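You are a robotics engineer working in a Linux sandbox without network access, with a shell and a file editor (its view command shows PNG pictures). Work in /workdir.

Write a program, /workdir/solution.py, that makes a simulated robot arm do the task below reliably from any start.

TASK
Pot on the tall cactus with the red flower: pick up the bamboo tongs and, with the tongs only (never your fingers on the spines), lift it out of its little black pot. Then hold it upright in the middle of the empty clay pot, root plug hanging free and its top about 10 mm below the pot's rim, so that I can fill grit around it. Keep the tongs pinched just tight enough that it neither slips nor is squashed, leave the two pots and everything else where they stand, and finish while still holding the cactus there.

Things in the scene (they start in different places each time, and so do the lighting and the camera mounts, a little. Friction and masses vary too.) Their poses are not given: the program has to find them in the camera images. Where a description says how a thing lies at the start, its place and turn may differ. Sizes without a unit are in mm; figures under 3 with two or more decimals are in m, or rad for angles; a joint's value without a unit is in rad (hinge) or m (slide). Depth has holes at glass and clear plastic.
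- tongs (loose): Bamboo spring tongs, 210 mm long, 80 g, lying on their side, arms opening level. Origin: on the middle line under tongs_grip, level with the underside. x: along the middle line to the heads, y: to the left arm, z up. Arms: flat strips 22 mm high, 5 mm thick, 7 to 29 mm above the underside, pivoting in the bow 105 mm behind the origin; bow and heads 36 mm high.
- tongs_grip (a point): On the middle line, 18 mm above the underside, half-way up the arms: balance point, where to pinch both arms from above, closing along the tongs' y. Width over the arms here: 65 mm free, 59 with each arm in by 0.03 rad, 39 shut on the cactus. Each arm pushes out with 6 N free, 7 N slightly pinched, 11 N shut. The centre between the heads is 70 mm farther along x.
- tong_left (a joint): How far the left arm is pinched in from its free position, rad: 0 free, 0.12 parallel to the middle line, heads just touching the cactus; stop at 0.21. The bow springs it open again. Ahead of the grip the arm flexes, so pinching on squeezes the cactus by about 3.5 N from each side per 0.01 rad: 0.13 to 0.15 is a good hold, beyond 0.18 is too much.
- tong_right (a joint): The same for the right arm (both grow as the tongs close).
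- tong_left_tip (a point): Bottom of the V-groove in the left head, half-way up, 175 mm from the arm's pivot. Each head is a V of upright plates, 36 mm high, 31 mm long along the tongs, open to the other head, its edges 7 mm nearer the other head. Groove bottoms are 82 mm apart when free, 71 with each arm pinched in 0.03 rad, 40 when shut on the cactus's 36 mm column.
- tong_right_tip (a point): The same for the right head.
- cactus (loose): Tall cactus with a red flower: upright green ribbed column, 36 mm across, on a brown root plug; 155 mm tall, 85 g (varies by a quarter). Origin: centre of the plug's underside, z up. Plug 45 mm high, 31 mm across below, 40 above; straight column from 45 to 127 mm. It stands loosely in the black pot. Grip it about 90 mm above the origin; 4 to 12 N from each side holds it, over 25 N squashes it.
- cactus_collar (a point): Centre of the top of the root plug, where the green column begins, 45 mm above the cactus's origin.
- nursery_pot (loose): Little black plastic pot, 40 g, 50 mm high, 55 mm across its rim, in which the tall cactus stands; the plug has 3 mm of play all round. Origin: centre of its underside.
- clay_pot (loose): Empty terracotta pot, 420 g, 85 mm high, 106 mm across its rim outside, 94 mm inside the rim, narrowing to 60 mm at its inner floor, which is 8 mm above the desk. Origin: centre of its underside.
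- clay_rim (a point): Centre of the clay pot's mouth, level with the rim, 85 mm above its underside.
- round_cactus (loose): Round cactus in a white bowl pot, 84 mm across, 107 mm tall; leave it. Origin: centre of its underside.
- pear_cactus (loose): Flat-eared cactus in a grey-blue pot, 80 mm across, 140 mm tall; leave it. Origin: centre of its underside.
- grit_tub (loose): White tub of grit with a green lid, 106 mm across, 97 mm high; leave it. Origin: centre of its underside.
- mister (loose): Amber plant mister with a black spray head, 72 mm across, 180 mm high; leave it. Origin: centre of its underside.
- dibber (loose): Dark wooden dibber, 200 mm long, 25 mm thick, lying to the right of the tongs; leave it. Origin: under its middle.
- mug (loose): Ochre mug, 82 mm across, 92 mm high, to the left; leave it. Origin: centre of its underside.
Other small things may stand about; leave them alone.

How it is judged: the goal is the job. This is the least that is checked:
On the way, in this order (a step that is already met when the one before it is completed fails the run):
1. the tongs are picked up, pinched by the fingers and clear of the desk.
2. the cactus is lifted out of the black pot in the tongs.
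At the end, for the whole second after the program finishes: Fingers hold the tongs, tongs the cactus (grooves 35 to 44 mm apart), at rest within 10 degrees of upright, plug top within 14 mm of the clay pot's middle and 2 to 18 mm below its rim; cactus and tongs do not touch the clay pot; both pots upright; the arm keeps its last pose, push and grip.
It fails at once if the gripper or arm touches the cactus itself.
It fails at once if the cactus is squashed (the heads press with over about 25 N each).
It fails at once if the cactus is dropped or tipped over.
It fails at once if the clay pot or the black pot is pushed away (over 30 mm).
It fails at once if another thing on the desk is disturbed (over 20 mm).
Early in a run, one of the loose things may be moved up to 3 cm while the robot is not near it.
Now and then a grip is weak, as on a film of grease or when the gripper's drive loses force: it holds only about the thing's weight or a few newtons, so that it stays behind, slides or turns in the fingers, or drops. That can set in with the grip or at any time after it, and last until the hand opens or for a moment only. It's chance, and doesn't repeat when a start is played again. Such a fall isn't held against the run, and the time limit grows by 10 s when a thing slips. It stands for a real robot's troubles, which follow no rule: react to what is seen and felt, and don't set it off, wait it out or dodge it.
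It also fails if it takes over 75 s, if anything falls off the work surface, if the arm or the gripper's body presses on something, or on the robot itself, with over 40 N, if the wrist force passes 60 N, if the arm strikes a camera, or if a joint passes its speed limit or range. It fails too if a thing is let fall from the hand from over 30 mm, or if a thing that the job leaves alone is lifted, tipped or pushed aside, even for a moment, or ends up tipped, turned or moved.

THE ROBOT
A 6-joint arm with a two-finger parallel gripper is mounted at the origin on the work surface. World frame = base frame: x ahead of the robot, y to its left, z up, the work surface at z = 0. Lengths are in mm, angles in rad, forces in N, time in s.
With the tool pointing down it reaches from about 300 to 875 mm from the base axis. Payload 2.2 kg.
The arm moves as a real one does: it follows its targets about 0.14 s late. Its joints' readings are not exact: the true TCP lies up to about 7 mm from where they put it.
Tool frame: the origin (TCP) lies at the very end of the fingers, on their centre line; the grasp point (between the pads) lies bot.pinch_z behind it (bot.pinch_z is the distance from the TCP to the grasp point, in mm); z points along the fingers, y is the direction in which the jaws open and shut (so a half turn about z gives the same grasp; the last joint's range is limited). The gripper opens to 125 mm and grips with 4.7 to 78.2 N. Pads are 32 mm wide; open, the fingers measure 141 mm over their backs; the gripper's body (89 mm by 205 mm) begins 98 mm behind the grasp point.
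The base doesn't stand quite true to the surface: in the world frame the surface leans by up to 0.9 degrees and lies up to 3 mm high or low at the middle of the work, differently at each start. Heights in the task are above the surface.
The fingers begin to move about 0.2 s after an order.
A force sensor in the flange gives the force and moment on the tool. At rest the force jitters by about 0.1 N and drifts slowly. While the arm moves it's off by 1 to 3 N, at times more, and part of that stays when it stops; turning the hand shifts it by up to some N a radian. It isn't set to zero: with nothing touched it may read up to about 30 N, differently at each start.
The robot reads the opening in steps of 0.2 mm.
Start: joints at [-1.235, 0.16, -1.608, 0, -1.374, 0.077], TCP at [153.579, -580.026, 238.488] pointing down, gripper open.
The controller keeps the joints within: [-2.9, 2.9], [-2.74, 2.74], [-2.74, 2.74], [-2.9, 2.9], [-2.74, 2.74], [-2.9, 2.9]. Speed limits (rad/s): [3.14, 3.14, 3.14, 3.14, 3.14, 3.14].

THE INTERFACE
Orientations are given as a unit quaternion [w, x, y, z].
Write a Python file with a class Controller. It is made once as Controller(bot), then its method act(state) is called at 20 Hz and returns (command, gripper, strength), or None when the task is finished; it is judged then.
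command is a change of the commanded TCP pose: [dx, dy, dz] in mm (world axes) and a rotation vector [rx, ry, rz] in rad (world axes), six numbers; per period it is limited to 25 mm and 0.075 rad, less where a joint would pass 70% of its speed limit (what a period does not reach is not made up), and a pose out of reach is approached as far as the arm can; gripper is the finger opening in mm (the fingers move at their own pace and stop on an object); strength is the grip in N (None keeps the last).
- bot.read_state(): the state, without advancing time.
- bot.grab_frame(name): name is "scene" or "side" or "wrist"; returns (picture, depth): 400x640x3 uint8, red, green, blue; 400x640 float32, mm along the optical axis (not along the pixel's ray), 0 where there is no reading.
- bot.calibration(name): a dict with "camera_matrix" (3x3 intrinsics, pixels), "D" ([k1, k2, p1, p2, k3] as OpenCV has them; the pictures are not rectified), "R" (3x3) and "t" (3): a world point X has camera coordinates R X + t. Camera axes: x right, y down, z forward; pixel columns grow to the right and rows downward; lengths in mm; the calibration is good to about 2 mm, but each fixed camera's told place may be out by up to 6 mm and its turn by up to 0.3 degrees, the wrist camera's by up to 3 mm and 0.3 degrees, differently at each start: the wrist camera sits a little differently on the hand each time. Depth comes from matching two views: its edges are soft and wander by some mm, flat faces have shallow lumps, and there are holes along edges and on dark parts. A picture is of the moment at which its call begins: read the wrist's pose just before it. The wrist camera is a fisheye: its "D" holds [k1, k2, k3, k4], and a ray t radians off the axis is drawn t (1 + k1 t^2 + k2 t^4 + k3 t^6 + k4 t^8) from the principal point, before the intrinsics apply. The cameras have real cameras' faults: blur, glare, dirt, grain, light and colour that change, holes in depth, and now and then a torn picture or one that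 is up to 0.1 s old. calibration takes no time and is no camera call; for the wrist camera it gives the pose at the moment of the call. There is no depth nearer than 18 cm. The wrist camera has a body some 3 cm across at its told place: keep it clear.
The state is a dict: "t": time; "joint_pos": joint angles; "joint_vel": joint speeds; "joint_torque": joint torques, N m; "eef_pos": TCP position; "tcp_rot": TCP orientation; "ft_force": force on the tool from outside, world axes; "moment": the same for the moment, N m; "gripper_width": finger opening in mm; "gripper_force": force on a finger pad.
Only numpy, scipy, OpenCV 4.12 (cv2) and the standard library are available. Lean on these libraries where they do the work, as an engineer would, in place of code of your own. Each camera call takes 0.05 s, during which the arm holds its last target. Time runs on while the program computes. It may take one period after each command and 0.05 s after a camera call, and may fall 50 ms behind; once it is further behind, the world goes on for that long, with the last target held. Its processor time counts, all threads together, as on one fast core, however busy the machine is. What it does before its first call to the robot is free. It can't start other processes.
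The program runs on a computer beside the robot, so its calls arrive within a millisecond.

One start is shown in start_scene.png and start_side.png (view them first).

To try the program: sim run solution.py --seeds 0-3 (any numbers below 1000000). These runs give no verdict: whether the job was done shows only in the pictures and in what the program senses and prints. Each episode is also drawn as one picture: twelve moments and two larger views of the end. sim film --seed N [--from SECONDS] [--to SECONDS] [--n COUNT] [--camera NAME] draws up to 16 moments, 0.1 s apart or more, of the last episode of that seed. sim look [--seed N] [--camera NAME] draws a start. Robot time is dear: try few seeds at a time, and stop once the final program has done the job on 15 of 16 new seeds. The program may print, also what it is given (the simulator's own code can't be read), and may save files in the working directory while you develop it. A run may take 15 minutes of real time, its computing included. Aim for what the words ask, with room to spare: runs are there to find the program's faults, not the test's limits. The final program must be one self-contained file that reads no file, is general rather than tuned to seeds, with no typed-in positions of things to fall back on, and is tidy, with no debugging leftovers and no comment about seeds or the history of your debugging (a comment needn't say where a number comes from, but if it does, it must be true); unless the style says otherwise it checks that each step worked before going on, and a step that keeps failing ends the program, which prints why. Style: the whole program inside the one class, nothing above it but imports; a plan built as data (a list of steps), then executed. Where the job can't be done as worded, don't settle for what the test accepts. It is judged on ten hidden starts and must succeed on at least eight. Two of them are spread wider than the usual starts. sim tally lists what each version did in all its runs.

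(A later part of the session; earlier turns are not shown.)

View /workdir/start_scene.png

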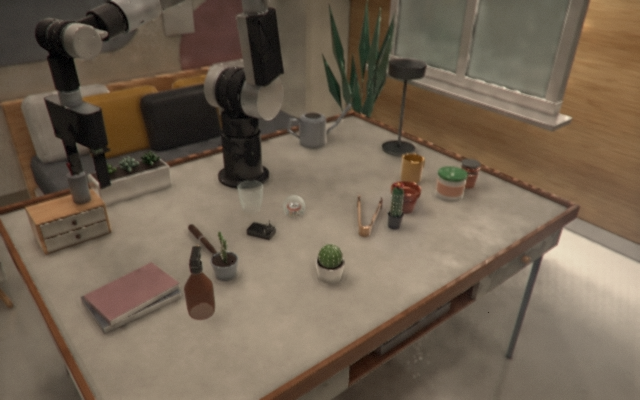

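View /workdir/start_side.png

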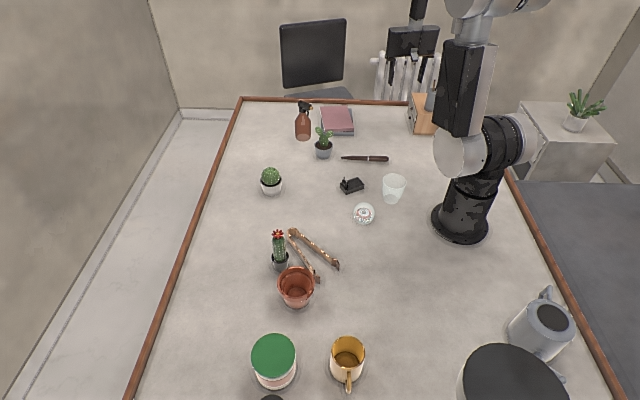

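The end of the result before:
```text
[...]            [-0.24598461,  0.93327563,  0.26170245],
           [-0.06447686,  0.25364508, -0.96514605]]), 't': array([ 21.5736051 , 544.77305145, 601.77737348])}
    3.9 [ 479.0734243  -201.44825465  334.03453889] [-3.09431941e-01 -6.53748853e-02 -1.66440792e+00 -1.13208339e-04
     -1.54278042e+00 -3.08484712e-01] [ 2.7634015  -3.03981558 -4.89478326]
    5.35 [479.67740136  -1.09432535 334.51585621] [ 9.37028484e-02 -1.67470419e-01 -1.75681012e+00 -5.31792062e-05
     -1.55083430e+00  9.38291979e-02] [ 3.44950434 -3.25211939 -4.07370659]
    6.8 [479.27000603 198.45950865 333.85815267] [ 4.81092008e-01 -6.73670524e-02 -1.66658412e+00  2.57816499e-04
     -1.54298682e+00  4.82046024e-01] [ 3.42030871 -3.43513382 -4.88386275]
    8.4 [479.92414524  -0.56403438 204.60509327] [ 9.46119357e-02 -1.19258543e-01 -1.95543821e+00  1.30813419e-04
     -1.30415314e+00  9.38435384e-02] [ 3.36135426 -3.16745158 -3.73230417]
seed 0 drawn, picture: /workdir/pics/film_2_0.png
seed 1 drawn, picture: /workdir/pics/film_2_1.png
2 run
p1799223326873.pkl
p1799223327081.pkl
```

```bash
cd /workdir; cat > v.py <<'E'
import pickle,sys,cv2,numpy as np,glob
from scipy.spatial.transform import Rotation as Rot
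np.set_printoptions(precision=3,suppress=True)
rec,log=pickle.load(open(sorted(glob.glob('data/p*'))[int(sys.argv[1])],'rb'))
rows=[]
for r in rec:
    if r['name']=='wrist':
        R=Rot.from_quat(r['st']['tcp_rot'],scalar_first=True).as_matrix(); c=r['cal']
        print(R.T@(-c['R'].T@c['t']-r['st']['eef_pos']), (R.T@c['R'].T).ravel())
for i in (1,3,4,5,6):
    r=rec[i];d=r['d']
    dm=cv2.applyColorMap(np.clip(d/(1800 if i<2 else 900)*255,0,255).astype(np.uint8),cv2.COLORMAP_TURBO);dm[d==0]=0
    rows.append(np.hstack([r['im'][...,::-1],dm]))
cv2.imwrite('m.png',np.vstack(rows))
for s in log[:12]: print(s['t'],s['eef_pos'])
E
python3 v.py 0
```

View /workdir/m.png

View /workdir/pics/film_2_0.png

```text
[  82.743  -19.038 -204.272] [-0.001 -0.967 -0.255  1.    -0.001 -0.001  0.    -0.255  0.967]
[  82.747  -19.062 -204.293] [-0.001 -0.967 -0.255  1.    -0.001 -0.001  0.    -0.255  0.967]
[  82.747  -19.037 -204.291] [-0.001 -0.967 -0.255  1.    -0.001 -0.001  0.    -0.255  0.967]
[  82.749  -19.052 -204.256] [-0.001 -0.967 -0.255  1.    -0.001 -0.001  0.    -0.255  0.967]
[  82.737  -19.048 -204.273] [-0.001 -0.967 -0.255  1.    -0.001 -0.001  0.    -0.255  0.967]
0.0 [ 152.802 -574.805  232.849]
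0.2 [ 152.788 -574.793  232.786]
0.25 [ 152.757 -574.737  232.845]
0.3 [ 152.613 -573.989  234.184]
0.35 [ 152.522 -573.736  239.257]
0.4 [ 152.607 -574.877  249.074]
0.45 [ 153.061 -576.587  262.29 ]
0.5 [ 153.319 -577.644  276.719]
0.55 [ 153.547 -578.272  291.361]
0.6 [ 153.668 -578.838  305.514]
0.65 [ 153.824 -579.487  318.307]
0.7 [ 153.957 -580.112  328.356]
```

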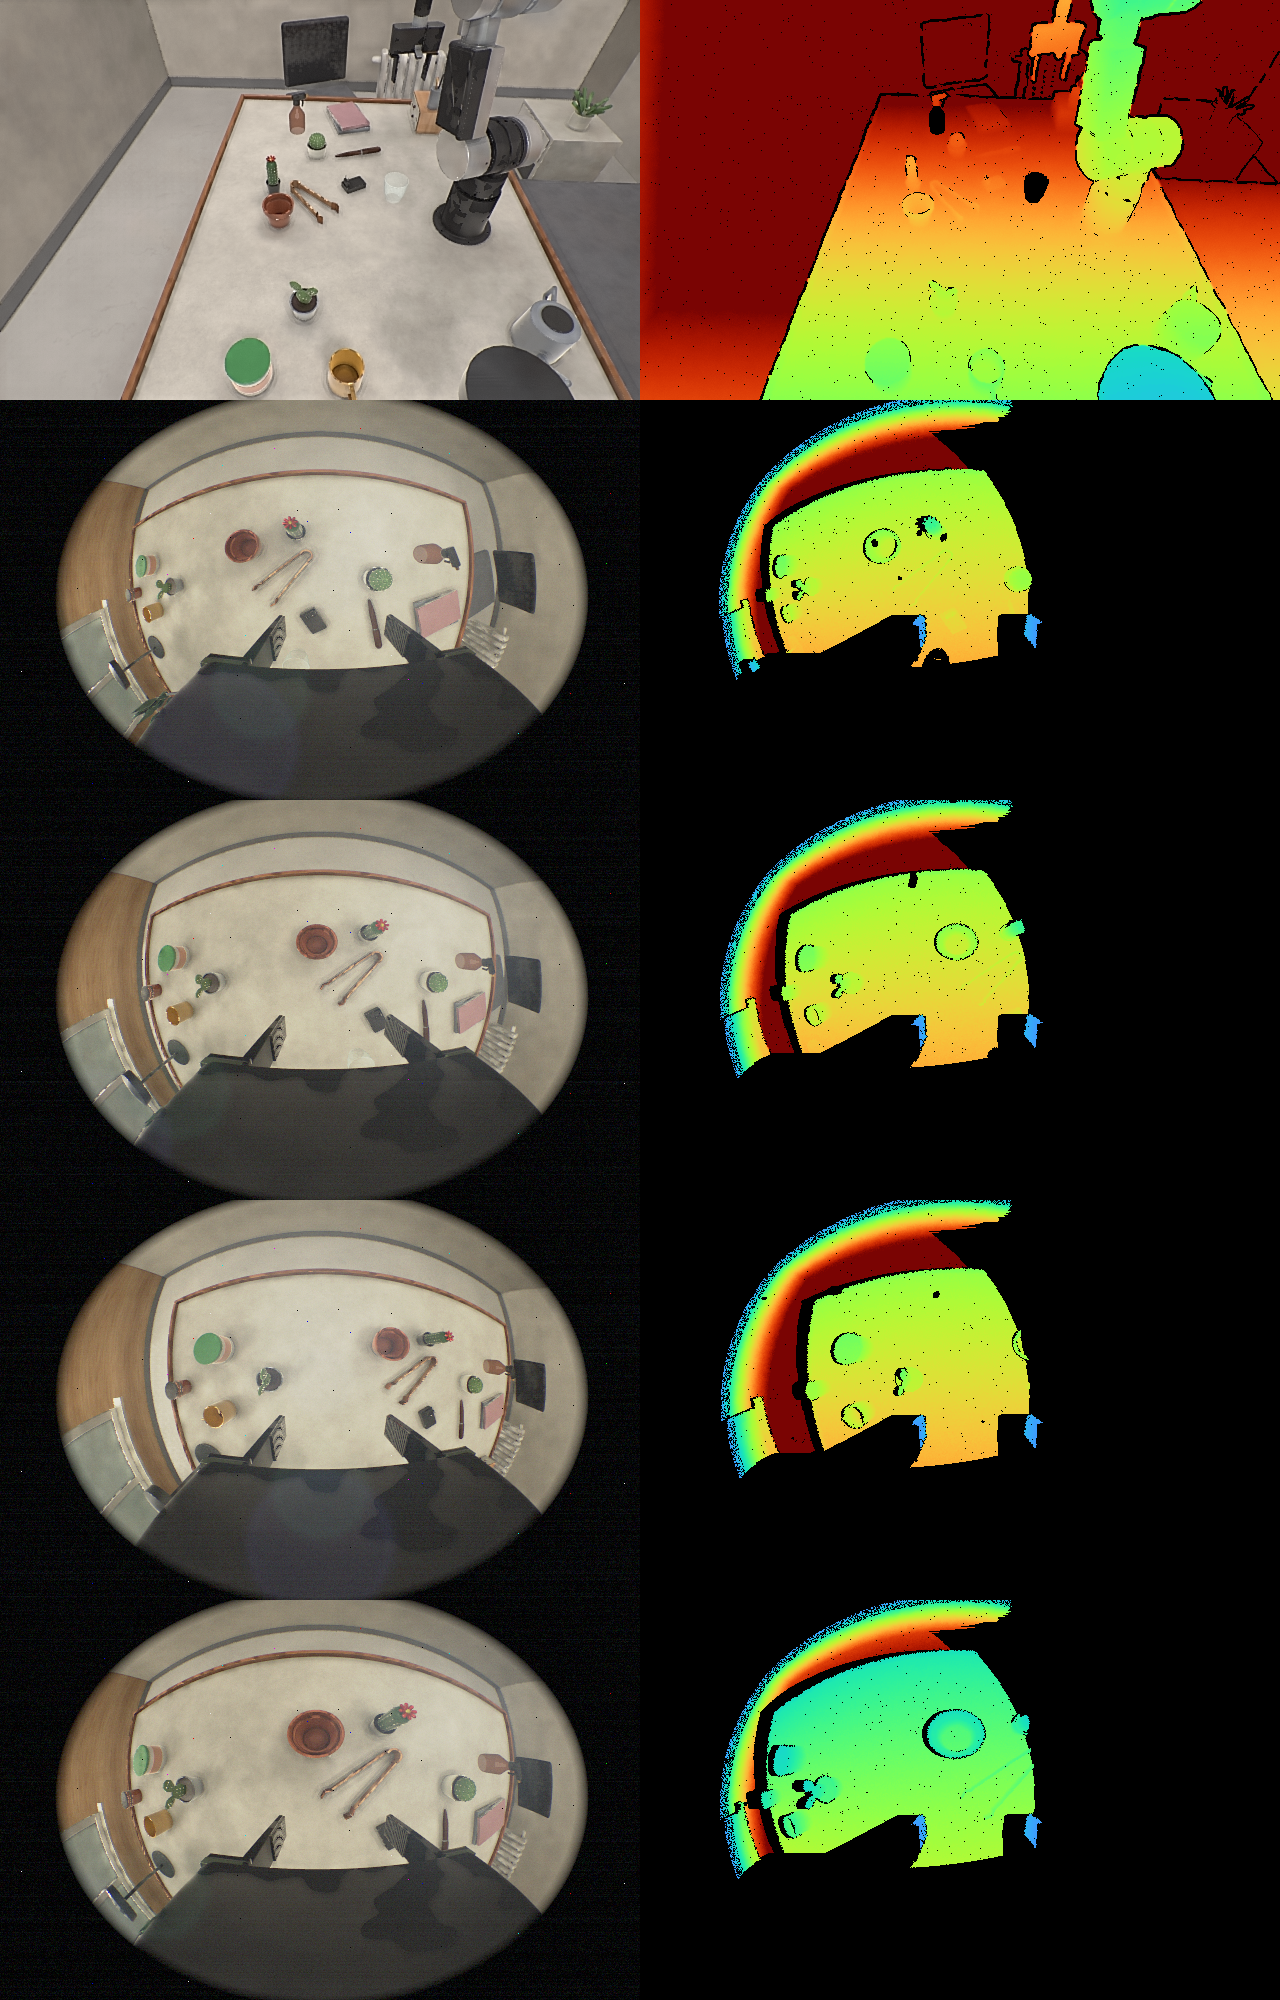

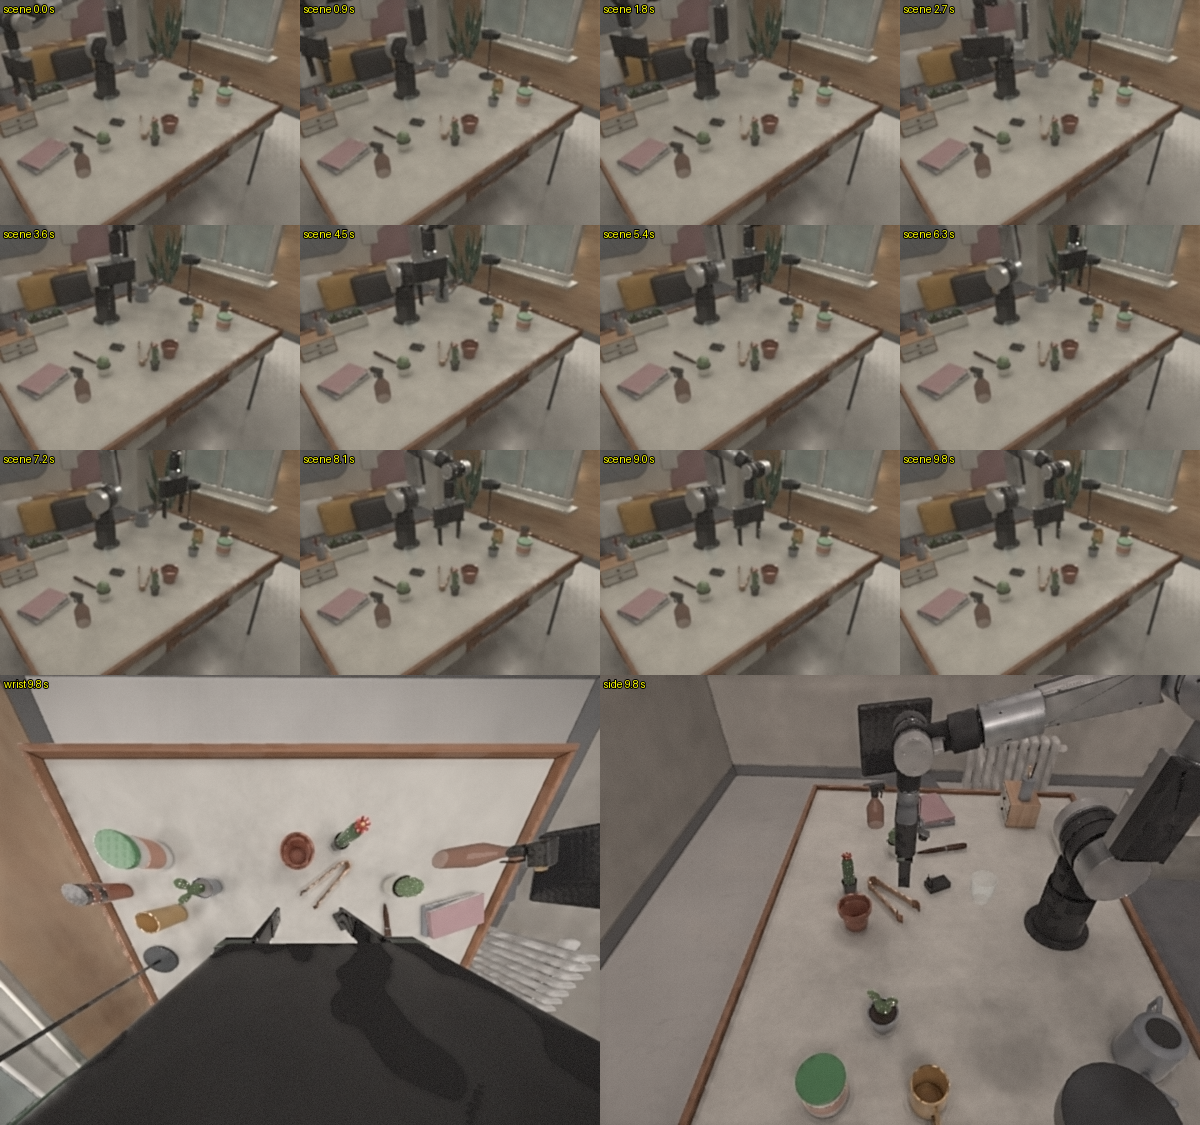

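```bash
cd /workdir; cat > lib.py <<'E'
import pickle,sys,cv2,numpy as np,glob
from scipy.spatial.transform import Rotation as Rot
np.set_printoptions(precision=3,suppress=True,linewidth=160)
def load(i): return pickle.load(open(sorted(glob.glob('data/p*'))[i],'rb'))
def rays(c,fish):
    u,v=np.meshgrid(np.arange(640.),np.arange(400.)); p=np.stack([u,v],-1).reshape(-1,1,2)
    q=(cv2.fisheye.undistortPoints if fish else cv2.undistortPoints)(p,c['camera_matrix'],c['D']).reshape(400,640,2)
    return np.dstack([q,np.ones((400,640))])
def cloud(r):
    c=r['cal'];X=rays(c,r['name']=='wrist')*r['d'][...,None]
    return (X-c['t'])@c['R']
def proj(r,X):
    c=r['cal'];Y=(X.reshape(-1,3)@c['R'].T+c['t'])
    if r['name']=='wrist': p=cv2.fisheye.projectPoints(Y[None],np.zeros(3),np.zeros(3),c['camera_matrix'],c['D'])[0]
    else: p=cv2.projectPoints(Y,np.zeros(3),np.zeros(3),c['camera_matrix'],c['D'])[0]
    return p.reshape(X.shape[:-1]+(2,)).astype(np.float32)
E
cat > v2.py <<'E'
from lib import *
rows=[]
for e in (0,1):
  rec,log=load(e); row=[]
  for i in (0,1,3,4,5,6):
    r=rec[i];X=cloud(r);m=(r['d']>0)&(X[...,0]>200)&(X[...,0]<850)&(abs(X[...,1])<600)&(X[...,2]<250)&(X[...,2]>-40)
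    P=X[m];k=abs(P[:,2])<20
    for t in (10,5,3,3):
        A=np.c_[P[:,:2]-[550,0],np.ones(len(P))];w=np.linalg.lstsq(A[k],P[k,2],rcond=None)[0];h=P[:,2]-A@w;k=abs(h)<t
    print(e,i,r['name'],w[:2]*1000,w[2],h[abs(h)<10].std())
    H=np.full((400,217*1),-99.);ix=((P[:,0]-200)/3).astype(int);iy=((600-P[:,1])/3).astype(int)
    np.maximum.at(H,(iy,ix),h)
    dm=cv2.applyColorMap(np.clip((H+10)/180*255,0,255).astype(np.uint8),cv2.COLORMAP_TURBO);dm[H==-99]=0
    row.append(dm)
  rows.append(np.hstack(row))
cv2.imwrite('m.png',cv2.resize(np.vstack(rows),None,fx=1.5,fy=1.5,interpolation=0))
E
python3 v2.py; for s in $(seq 6 29); do sim look --seed $s --camera side >/dev/null; done; ls pics; python3 -c "
import cv2,numpy as np,glob
F=sorted(glob.glob('pics/look_*'),key=lambda s:int(s[10:-4]))[6:]
I=[cv2.imread(f)[90:400,150:470] for f in F]
cv2.imwrite('m2.png',np.vstack([np.hstack(I[i:i+6]) for i in range(0,24,6)]))"
```

View /workdir/m.png

View /workdir/m2.png

```text
0 0 scene [-3.292 12.52 ] 14.586417719445558 3.307487207024236
0 1 side [-5.318 10.645] -0.8002499309376047 2.3170825436620346
0 3 wrist [-13.3    14.815] -0.3251842077608871 2.7694580847960775
0 4 wrist [-13.144   9.903] -1.5091394948550687 2.7905784151841186
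0 5 wrist [-11.135   5.627] -0.9497770520390597 2.6704963403447444
0 6 wrist [-13.098   9.804] -1.5337838748717005 1.9761529663236599
1 0 scene [-11.462   2.197] -1.837279162266329 3.1734524055567643
1 1 side [-15.384  -2.053] -5.481502244454484 2.348161029379968
1 3 wrist [-25.924   2.797] -6.159369454195613 2.746961395898792
1 4 wrist [-25.664  -2.571] -6.713090593365599 2.7288776177533265
1 5 wrist [-23.228  -7.097] -5.424816510797252 2.715174423452449
1 6 wrist [-25.378  -2.458] -6.50201847975481 1.780461965587529
film_2_0.png
film_2_1.png
look_1.png
look_10.png
look_11.png
look_12.png
look_13.png
look_14.png
look_15.png
look_16.png
look_17.png
look_18.png
look_19.png
look_2.png
look_20.png
look_21.png
look_22.png
look_23.png
look_24.png
look_25.png
look_26.png
look_27.png
look_28.png
look_29.png
look_3.png
look_30.png
look_4.png
look_5.png
look_6.png
look_7.png
look_8.png
look_9.png
```

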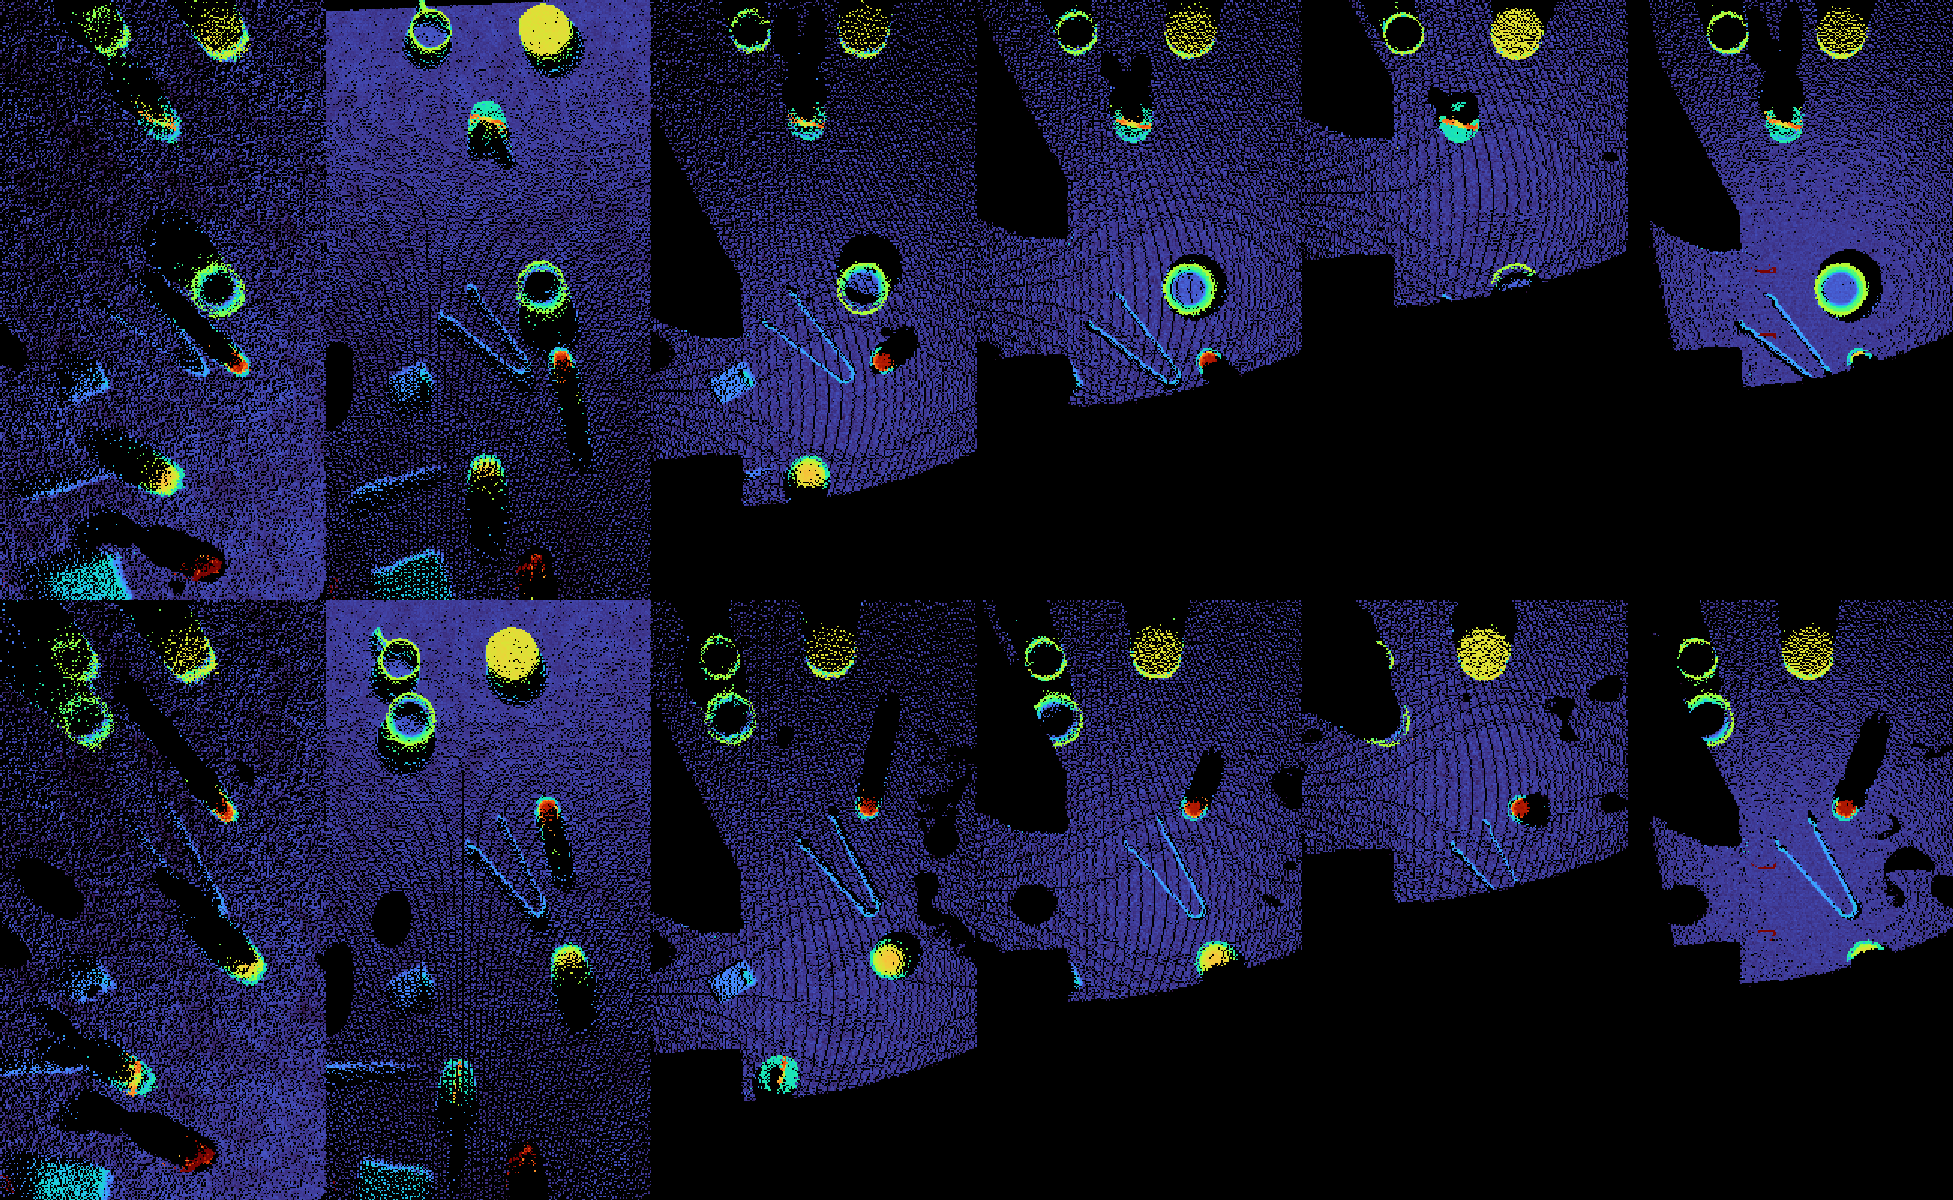

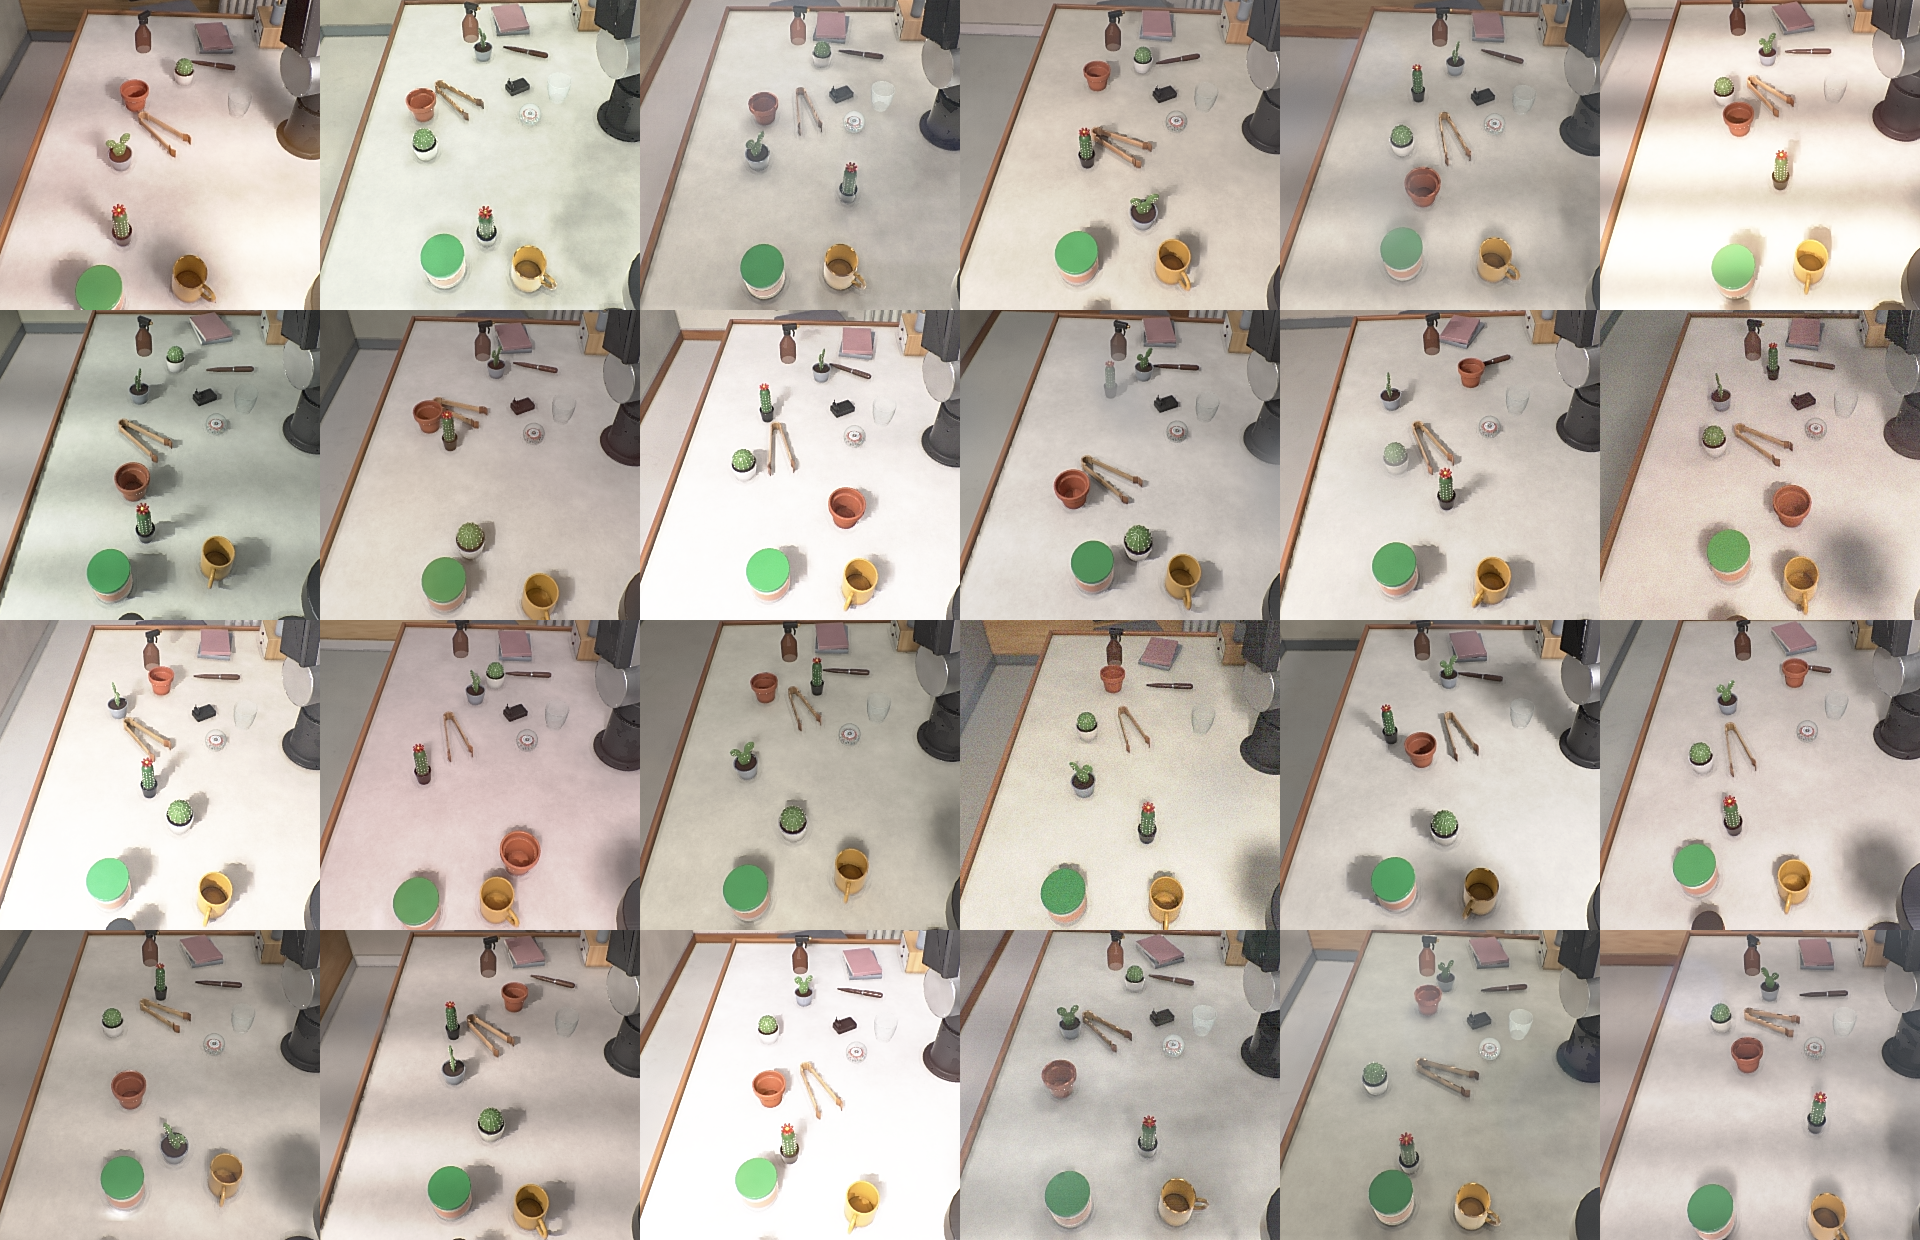

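```bash
cd /workdir; cat > solution.py <<'E'
from types import SimpleNamespace

import cv2
import numpy as np
from scipy import ndimage
from scipy.optimize import least_squares
from scipy.spatial import cKDTree
from scipy.spatial.transform import Rotation


class Controller:
    PERIOD = 0.05
    REACH = (330.0, 800.0)
    WRIST_LIMIT = 2.86
    TRAVEL_HEIGHT = 215.0
    CELL = 4.0
    GRID_ORIGIN = np.array([150.0, -700.0])
    GRID_SHAPE = (190, 350)
    HEAD_X = 70.0
    GRIP_HEIGHT = 18.0

    class StepFailed(Exception):
        pass

    def __init__(self, bot):
        self.bot = bot
        self.rays = {name: self.pixel_rays(name) for name in ("side", "wrist")}
        self.outline = self.tongs_outline()
        self.outline_tree = cKDTree(self.outline)
        self.state = bot.read_state()
        self.goal, self.yaw = self.tcp(), self.tool_yaw()
        self.shoulder = np.hypot(*self.goal[:2]) * np.sin(
            self.state["joint_pos"][0] - np.arctan2(self.goal[1], self.goal[0]))
        self.opening, self.strength = 125.0, 30.0
        self.script = self.execute()

    def act(self, state):
        self.state = state
        command = next(self.script, None)
        return None if command is None else (command, self.opening, self.strength)

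    def note(self, *a):
        pass

    def execute(self):
        try:
            yield from self.survey()
            yield from self.take_tongs()
            yield from self.take_cactus()
            yield from self.to_pot()
        except self.StepFailed as e:
            print("failed", e)

    def survey(self):
        views = [self.look("side")]
        yield from self.move(self.goal + [0, 0, 80], self.yaw, settle=False)
        for azimuth in (-0.7, -0.15, 0.4):
            yield from self.move([*(500 * self.heading(azimuth)), 320], azimuth * 0.5, exact=False)
            views.append(self.look("wrist"))
        self.views = views
        self.tongs = self.find_tongs(views)
        self.cactus = self.find_cactus(views)
        self.pot = self.find_pot(views)
        self.desk = views[2].desk
        self.note("survey", self.tongs, self.cactus, self.pot)

    def above(self, xy, height):
        return np.array([xy[0], xy[1], self.desk @ [xy[0], xy[1], 1] + height])

    def take_tongs(self):
        for height in (215, 150):
            yaw = self.wrist_yaw(self.tongs[:2], self.tongs[2])
            yield from self.move(self.above(self.tongs[:2], height), yaw)
            views = [self.look("wrist", self.tongs[:2]) for _ in range(2)]
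            self.desk = views[0].desk
            self.tongs = self.fit_tongs(views, self.tongs)
            self.note("tongs", self.tongs, self.desk)
        self.opening = 90
        yaw = self.wrist_yaw(self.tongs[:2], self.tongs[2])
        yield from self.move(self.above(self.tongs[:2], 60), yaw)
        self.note("snap")
        yield from self.move(self.above(self.tongs[:2], 6.5), yaw, speed=120)
        self.note("snap")
        yield from self.jaws(41, 40)
        self.note("snap")
        yield from self.jaws(59, 40)
        self.note("snap")
        yield from self.move(self.goal + [0, 0, 20], yaw, speed=100)
        self.note("snap")
        yield from self.move(self.above(self.goal, 215), yaw)
        self.note("snap")

    def take_cactus(self):
        yaw = 1.57
        for k in range(2):
            yield from self.move(self.above(self.cactus[:2] - 70 * self.heading(yaw), 215), yaw)
            views = [self.look("wrist", self.cactus[:2]) for _ in range(2)]
            self.desk = views[0].desk
            self.cactus = self.fit_cactus(views, self.cactus)
            self.note("cactus", self.cactus, self.desk)
        xy = self.cactus[:2] - 70 * self.heading(yaw)
        yield from self.move(self.above(xy, 170), yaw)
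        self.note("snap")
        yield from self.move(self.above(xy, 94 - 11.5), yaw, speed=120)
        self.note("snap")
        yield from self.jaws(43, 40)
        for w in (41, 40, 39, 38, 37, 36.4):
            yield from self.jaws(w, 20)
            self.note("w", w, self.state["gripper_width"], self.state["gripper_force"], self.state["ft_force"])
        self.note("snap")
        yield from self.move(self.goal + [0, 0, 60], yaw, speed=80)
        self.note("snap")
        yield from self.move(self.above(xy, 270), yaw, speed=200)
        self.note("snap")

    def to_pot(self):
        yaw = 1.57
        xy = self.pot[:2] - 70 * self.heading(yaw)
        yield from self.move(self.above(xy, 270), yaw, speed=250)
        for h in (270, 190):
            yield from self.move(self.above(xy, h), yaw, speed=250)
            views = [self.look("wrist", self.pot[:2]) for _ in range(2)]
            self.desk = views[0].desk
            self.pot = self.fit_pot(views, self.pot)
            self.note("pot", self.pot, self.desk)
            xy = self.pot[:2] - 70 * self.heading(yaw)
        yield from self.move(self.above(xy, 120 - 11.5), yaw, speed=80)
        self.note("snap")

    # ---------------------------------------------------------------- motion

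    @staticmethod
    def heading(yaw):
        return np.array([np.cos(yaw), np.sin(yaw)])

    @staticmethod
    def wrap(angle):
        return (angle + np.pi) % (2 * np.pi) - np.pi

    def tcp(self):
        return np.array(self.state["eef_pos"], float)

    def tool(self):
        return Rotation.from_quat(self.state["tcp_rot"], scalar_first=True)

    def tool_yaw(self):
        x = self.tool().apply([1, 0, 0])
        return np.arctan2(x[1], x[0])

    def base_angle(self, xy):
        return np.arctan2(xy[1], xy[0]) + np.arcsin(self.shoulder / np.hypot(xy[0], xy[1]))

    def wrist_yaw(self, xy, yaw):
        base = self.base_angle(xy)
        return base + np.clip(self.wrap(yaw - base), -self.WRIST_LIMIT, self.WRIST_LIMIT)

    def wait(self, seconds):
        for _ in range(round(seconds / self.PERIOD)):
            yield np.zeros(6)

    def move(self, position, yaw, speed=420.0, settle=True, exact=True):
        shift, turn = position - self.goal, yaw - self.yaw
        distance = np.linalg.norm(shift)
        seconds = max(1.5 * distance / speed, 1.5 * abs(turn) / 1.35, np.sqrt(6 * distance / 1500), 0.1)
        u = np.linspace(0, 1, int(np.ceil(seconds / self.PERIOD)) + 1)
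        for share in np.diff(u * u * (3 - 2 * u)):
            self.goal, self.yaw = self.goal + share * shift, self.yaw + share * turn
            yield share * np.r_[shift, 0, 0, turn]
        if settle:
            yield from self.wait(0.35)
            if exact:
                yield from self.trim()

    def trim(self):
        wanted = Rotation.from_euler("xz", [np.pi, self.yaw])
        error = np.r_[self.goal - self.tcp(), (wanted * self.tool().inv()).as_rotvec()]
        self.note("trim", error)
        if np.linalg.norm(error[:3]) > 0.7 or np.linalg.norm(error[3:]) > 0.004:
            for _ in range(3):
                yield error / 3
            yield from self.wait(0.3)

    def jaws(self, opening, speed):
        start = self.opening
        for self.opening in np.linspace(start, opening, 2 + int(abs(opening - start) / speed / self.PERIOD))[1:]:
            yield np.zeros(6)
        yield from self.wait(0.4)

    # ---------------------------------------------------------------- vision

    def pixel_rays(self, name):
        lens = self.bot.calibration(name)
        pixels = np.dstack(np.meshgrid(np.arange(640.0), np.arange(400.0))).reshape(-1, 1, 2)
        undistort = cv2.fisheye.undistortPoints if name == "wrist" else cv2.undistortPoints
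        flat = undistort(pixels, np.asarray(lens["camera_matrix"]), np.asarray(lens["D"])).reshape(400, 640, 2)
        return np.dstack([flat, np.ones((400, 640))]).astype(np.float32)

    def look(self, name, centre=None):
        lens = self.bot.calibration(name)
        picture, depth = self.bot.grab_frame(name)
        return self.make_view(name, lens, picture, depth, centre)

    def make_view(self, name, lens, picture, depth, centre):
        rays = self.rays[name]
        valid = (depth > 0) & (np.abs(rays[..., :2]).max(axis=2) < 2.0)
        points = (rays[valid] * depth[valid, None] - lens["t"]) @ lens["R"]
        cells = (points[:, :2] - self.GRID_ORIGIN) / self.CELL
        keep = (cells >= 0).all(1) & (cells < self.GRID_SHAPE).all(1) & (points[:, 2] > -40) & (points[:, 2] < 260)
        points, colours = points[keep], picture[valid][keep].astype(np.float32)
        basis = np.c_[points[:, :2], np.ones(len(points))]
        near = np.ones(len(points), bool) if centre is None else np.hypot(*(points[:, :2] - centre).T) < 220
        flat = near & (points[:, 2] < 30)
        if flat.sum() < 500:
            raise self.StepFailed(f"the {name} camera does not see the desk")
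        desk = np.array([0, 0, np.median(points[flat, 2])])
        for tolerance in (15, 8, 5, 4):
            flat = np.flatnonzero(near & (np.abs(points[:, 2] - basis @ desk) < tolerance))[::3]
            desk = np.linalg.lstsq(basis[flat], points[flat, 2], rcond=None)[0]
        points[:, 2] -= basis @ desk
        colours = (colours + 1) / (np.median(colours[flat], axis=0) + 1)
        redness = (colours[:, 0] - colours[:, 1]) / (colours[:, 0] + colours[:, 1] + 0.1)
        raised = points[:, 2] > 10
        return SimpleNamespace(points=points[raised], redness=redness[raised], desk=desk)

    @staticmethod
    def merge(views):
        return np.vstack([v.points for v in views]), np.concatenate([v.redness for v in views])

    def occupancy(self, points):
        grid = np.zeros(self.GRID_SHAPE, np.float32)
        grid[tuple(((points[:, :2] - self.GRID_ORIGIN) / self.CELL).astype(int).T)] = 1
        return grid

    def best_cell(self, score):
        cell = np.unravel_index(np.argmax(score), score.shape)
        return score[cell], self.GRID_ORIGIN + (np.array(cell) + 0.5) * self.CELL

    def kernel_cells(self, radius):
        span = np.arange(-round(radius / self.CELL), round(radius / self.CELL) + 1) * self.CELL
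        return np.dstack(np.meshgrid(span, span, indexing="ij"))

    @staticmethod
    def tongs_outline(pinch=0.0):
        arm = np.array([[0, 0], [158, 0], [160, -3], [175, 4], [190, -3]], float)
        arm = np.vstack([np.linspace(a, b, int(np.hypot(*(b - a)) * 2)) for a, b in zip(arm, arm[1:])])
        c, s = np.cos(0.12 - pinch), np.sin(0.12 - pinch)
        arm = arm @ np.array([[c, s], [-s, c]]) + [-105, 17.4]
        angle = np.linspace(np.pi / 2, 3 * np.pi / 2, 110)
        bow = 17.4 * np.c_[np.cos(angle), np.sin(angle)] + [-105, 0]
        return np.vstack([arm, arm * [1, -1], bow])

    @staticmethod
    def to_frame(xy, pose):
        c, s = np.cos(pose[2]), np.sin(pose[2])
        return (xy - pose[:2]) @ np.array([[c, -s], [s, c]])

    def find_tongs(self, views):
        points, _ = self.merge(views)
        tall = cv2.dilate(self.occupancy(points[points[:, 2] > 50]), np.ones((3, 3)))
        low = self.occupancy(points[(points[:, 2] > 16) & (points[:, 2] < 44)]) * (1 - tall)
        cells = self.kernel_cells(140)
        gap = self.outline_tree.query(cells)[0]
        line, beside = gap < 4, (gap > 9) & (gap < 18)
        kernel = (line / line.sum() - beside / beside.sum()).astype(np.float32)
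        middle = (len(kernel) - 1) / 2
        found = []
        for degrees in range(0, 360, 4):
            turned = cv2.warpAffine(kernel, cv2.getRotationMatrix2D((middle, middle), degrees, 1), kernel.shape)
            score, xy = self.best_cell(cv2.filter2D(low, -1, turned, borderType=cv2.BORDER_CONSTANT))
            found.append((score, *xy, np.radians(degrees)))
        score, *pose = max(found)
        self.note("tongs score", score)
        if score < 0.3:
            raise self.StepFailed("the tongs are not to be seen lying on the desk")
        return np.array(pose)

    def fit_tongs(self, views, pose):
        points, _ = self.merge(views)
        xy = points[(points[:, 2] > 18) & (points[:, 2] < 44), :2]
        for gate in (16, 7):
            near = xy[self.outline_tree.query(self.to_frame(xy, pose), distance_upper_bound=20)[0] < gate]
            if len(near) < 60:
                raise self.StepFailed("too little of the tongs is seen")
            pose = least_squares(lambda p: self.outline_tree.query(self.to_frame(near, p))[0], pose,
                                 loss="soft_l1", f_scale=2, x_scale=[1, 1, 0.01], max_nfev=20).x
        return pose

    def find_cactus(self, views):
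        points, redness = self.merge(views)
        flower = self.occupancy(points[(points[:, 2] > 135) & (points[:, 2] < 175) & (redness > 0.15)])
        disc = np.linalg.norm(self.kernel_cells(20), axis=2) <= 20
        score, xy = self.best_cell(cv2.filter2D(flower, -1, disc / disc.sum()))
        self.note("cactus score", score)
        if score < 0.1:
            raise self.StepFailed("no tall cactus with a red flower is to be seen")
        return np.r_[xy, 0]

    def fit_cactus(self, views, guess):
        points, _ = self.merge(views)
        top = points[(points[:, 2] > 115) & (points[:, 2] < 175)]
        xy = guess[:2]
        for gate in (40, 30, 28):
            near = top[np.hypot(*(top[:, :2] - xy).T) < gate]
            xy = near[:, :2].mean(0)
        return np.r_[xy, np.percentile(near[:, 2], 90)]

    def find_pot(self, views):
        points, redness = self.merge(views)
        rim = self.occupancy(points[(points[:, 2] > 72) & (points[:, 2] < 92) & (redness > 0.1)])
        high = self.occupancy(points[points[:, 2] > 72])
        radius = np.linalg.norm(self.kernel_cells(56), axis=2)
        ring, mouth = np.abs(radius - 50) < 4, radius < 40
        score, xy = self.best_cell(cv2.filter2D(rim, -1, ring / ring.sum()) - cv2.filter2D(high, -1, mouth / mouth.sum()))
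        self.note("pot score", score)
        if score < 0.3:
            raise self.StepFailed("the clay pot is not to be seen")
        return np.r_[xy, 0]

    def fit_pot(self, views, guess):
        points, _ = self.merge(views)
        rim = points[(points[:, 2] > 76) & (points[:, 2] < 95)]
        xy = guess[:2]
        for gate in (20, 8):
            near = rim[np.abs(np.hypot(*(rim[:, :2] - xy).T) - 50) < gate]
            if len(near) < 30:
                return guess
            xy = least_squares(lambda c: np.hypot(*(near[:, :2] - c).T) - 50, xy, loss="soft_l1", f_scale=2).x
        return np.r_[xy, np.median(near[:, 2])]
E
cat > devtail.py <<'E'


import pickle, time
Base = Controller
class Proxy:
    def __init__(s, bot): s.b=bot; s.rec=[]; s.pinch_z=bot.pinch_z; s.tag=''
    def read_state(s): return s.b.read_state()
    def calibration(s,n): return s.b.calibration(n)
    def grab_frame(s,n):
        st=s.b.read_state(); c=s.b.calibration(n); im,d=s.b.grab_frame(n)
        s.rec.append(dict(name=n,tag=s.tag,st=st,cal=c,im=im,d=d)); return im,d
class Controller(Base):
    def __init__(s,bot):
        np.set_printoptions(precision=3,suppress=True,linewidth=160)
        s.log=[]; super().__init__(Proxy(bot))
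    def note(s,*a):
        if a[0]=='snap':
            s.bot.tag='snap'
            for n in ('wrist','side'): s.bot.grab_frame(n)
            s.bot.tag=''
            a=('snap',len(s.bot.rec)-2,s.state['eef_pos'],s.state['gripper_width'],s.state['gripper_force'],s.state['ft_force'],s.state['moment'])
        print('%.2f'%s.state['t'],*a)
    def act(s,st):
        try: r=super().act(st)
        except Exception:
            import traceback; print(traceback.format_exc()); r=None
        s.log.append(dict(st,cmd=r))
        if r is None:
            f='data/p%d.pkl'%int(time.time()*1000); print(f)
            pickle.dump((s.bot.rec,s.log),open(f,'wb'))
        return r
E
cat > off.py <<'E'
from lib import *
import time
from solution import Controller
class B:
    pinch_z=11.5
    def __init__(s,rec): s.rec=rec
    def calibration(s,n): return [r for r in s.rec if r['name']==n][0]['cal']
    def read_state(s): return s.rec[0]['st']
def ctl(rec):
    c=Controller(B(rec)); c.note=print; return c
def view(c,r,centre=None): return c.make_view(r['name'],r['cal'],r['im'],r['d'],centre)
if __name__=='__main__':
  for e in (0,1):
    rec,log=load(e); c=ctl(rec); t=time.time()
    V=[view(c,rec[i]) for i in (1,3,4,5)]; print(time.time()-t)
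    T=c.find_tongs(V);print(T,c.fit_tongs(V[1:],T),time.time()-t)
    T=c.find_cactus(V);print(T,c.fit_cactus(V[1:],T))
    T=c.find_pot(V);print(T,c.fit_pot(V[1:],T),time.time()-t)
E
python3 off.py
```

```text
0.10193824768066406
tongs score 0.61435586
[512.    -74.      2.374] [511.633 -72.601   2.36 ] 0.49791979789733887
cactus score 0.6666664
[ 664. -126.    0.] [ 660.335 -120.712  159.509]
pot score 0.878058
[628.  22.   0.] [624.788  22.551  82.962] 0.5083909034729004
0.09569430351257324
tongs score 0.7280857
[576.     70.      2.164] [576.513  72.103   2.179] 0.48784708976745605
cactus score 0.69135773
[640. 182.   0.] [633.915 182.17  159.916]
pot score 0.83886087
[364. 362.   0.] [360.504 361.49   81.926] 0.49765706062316895
```

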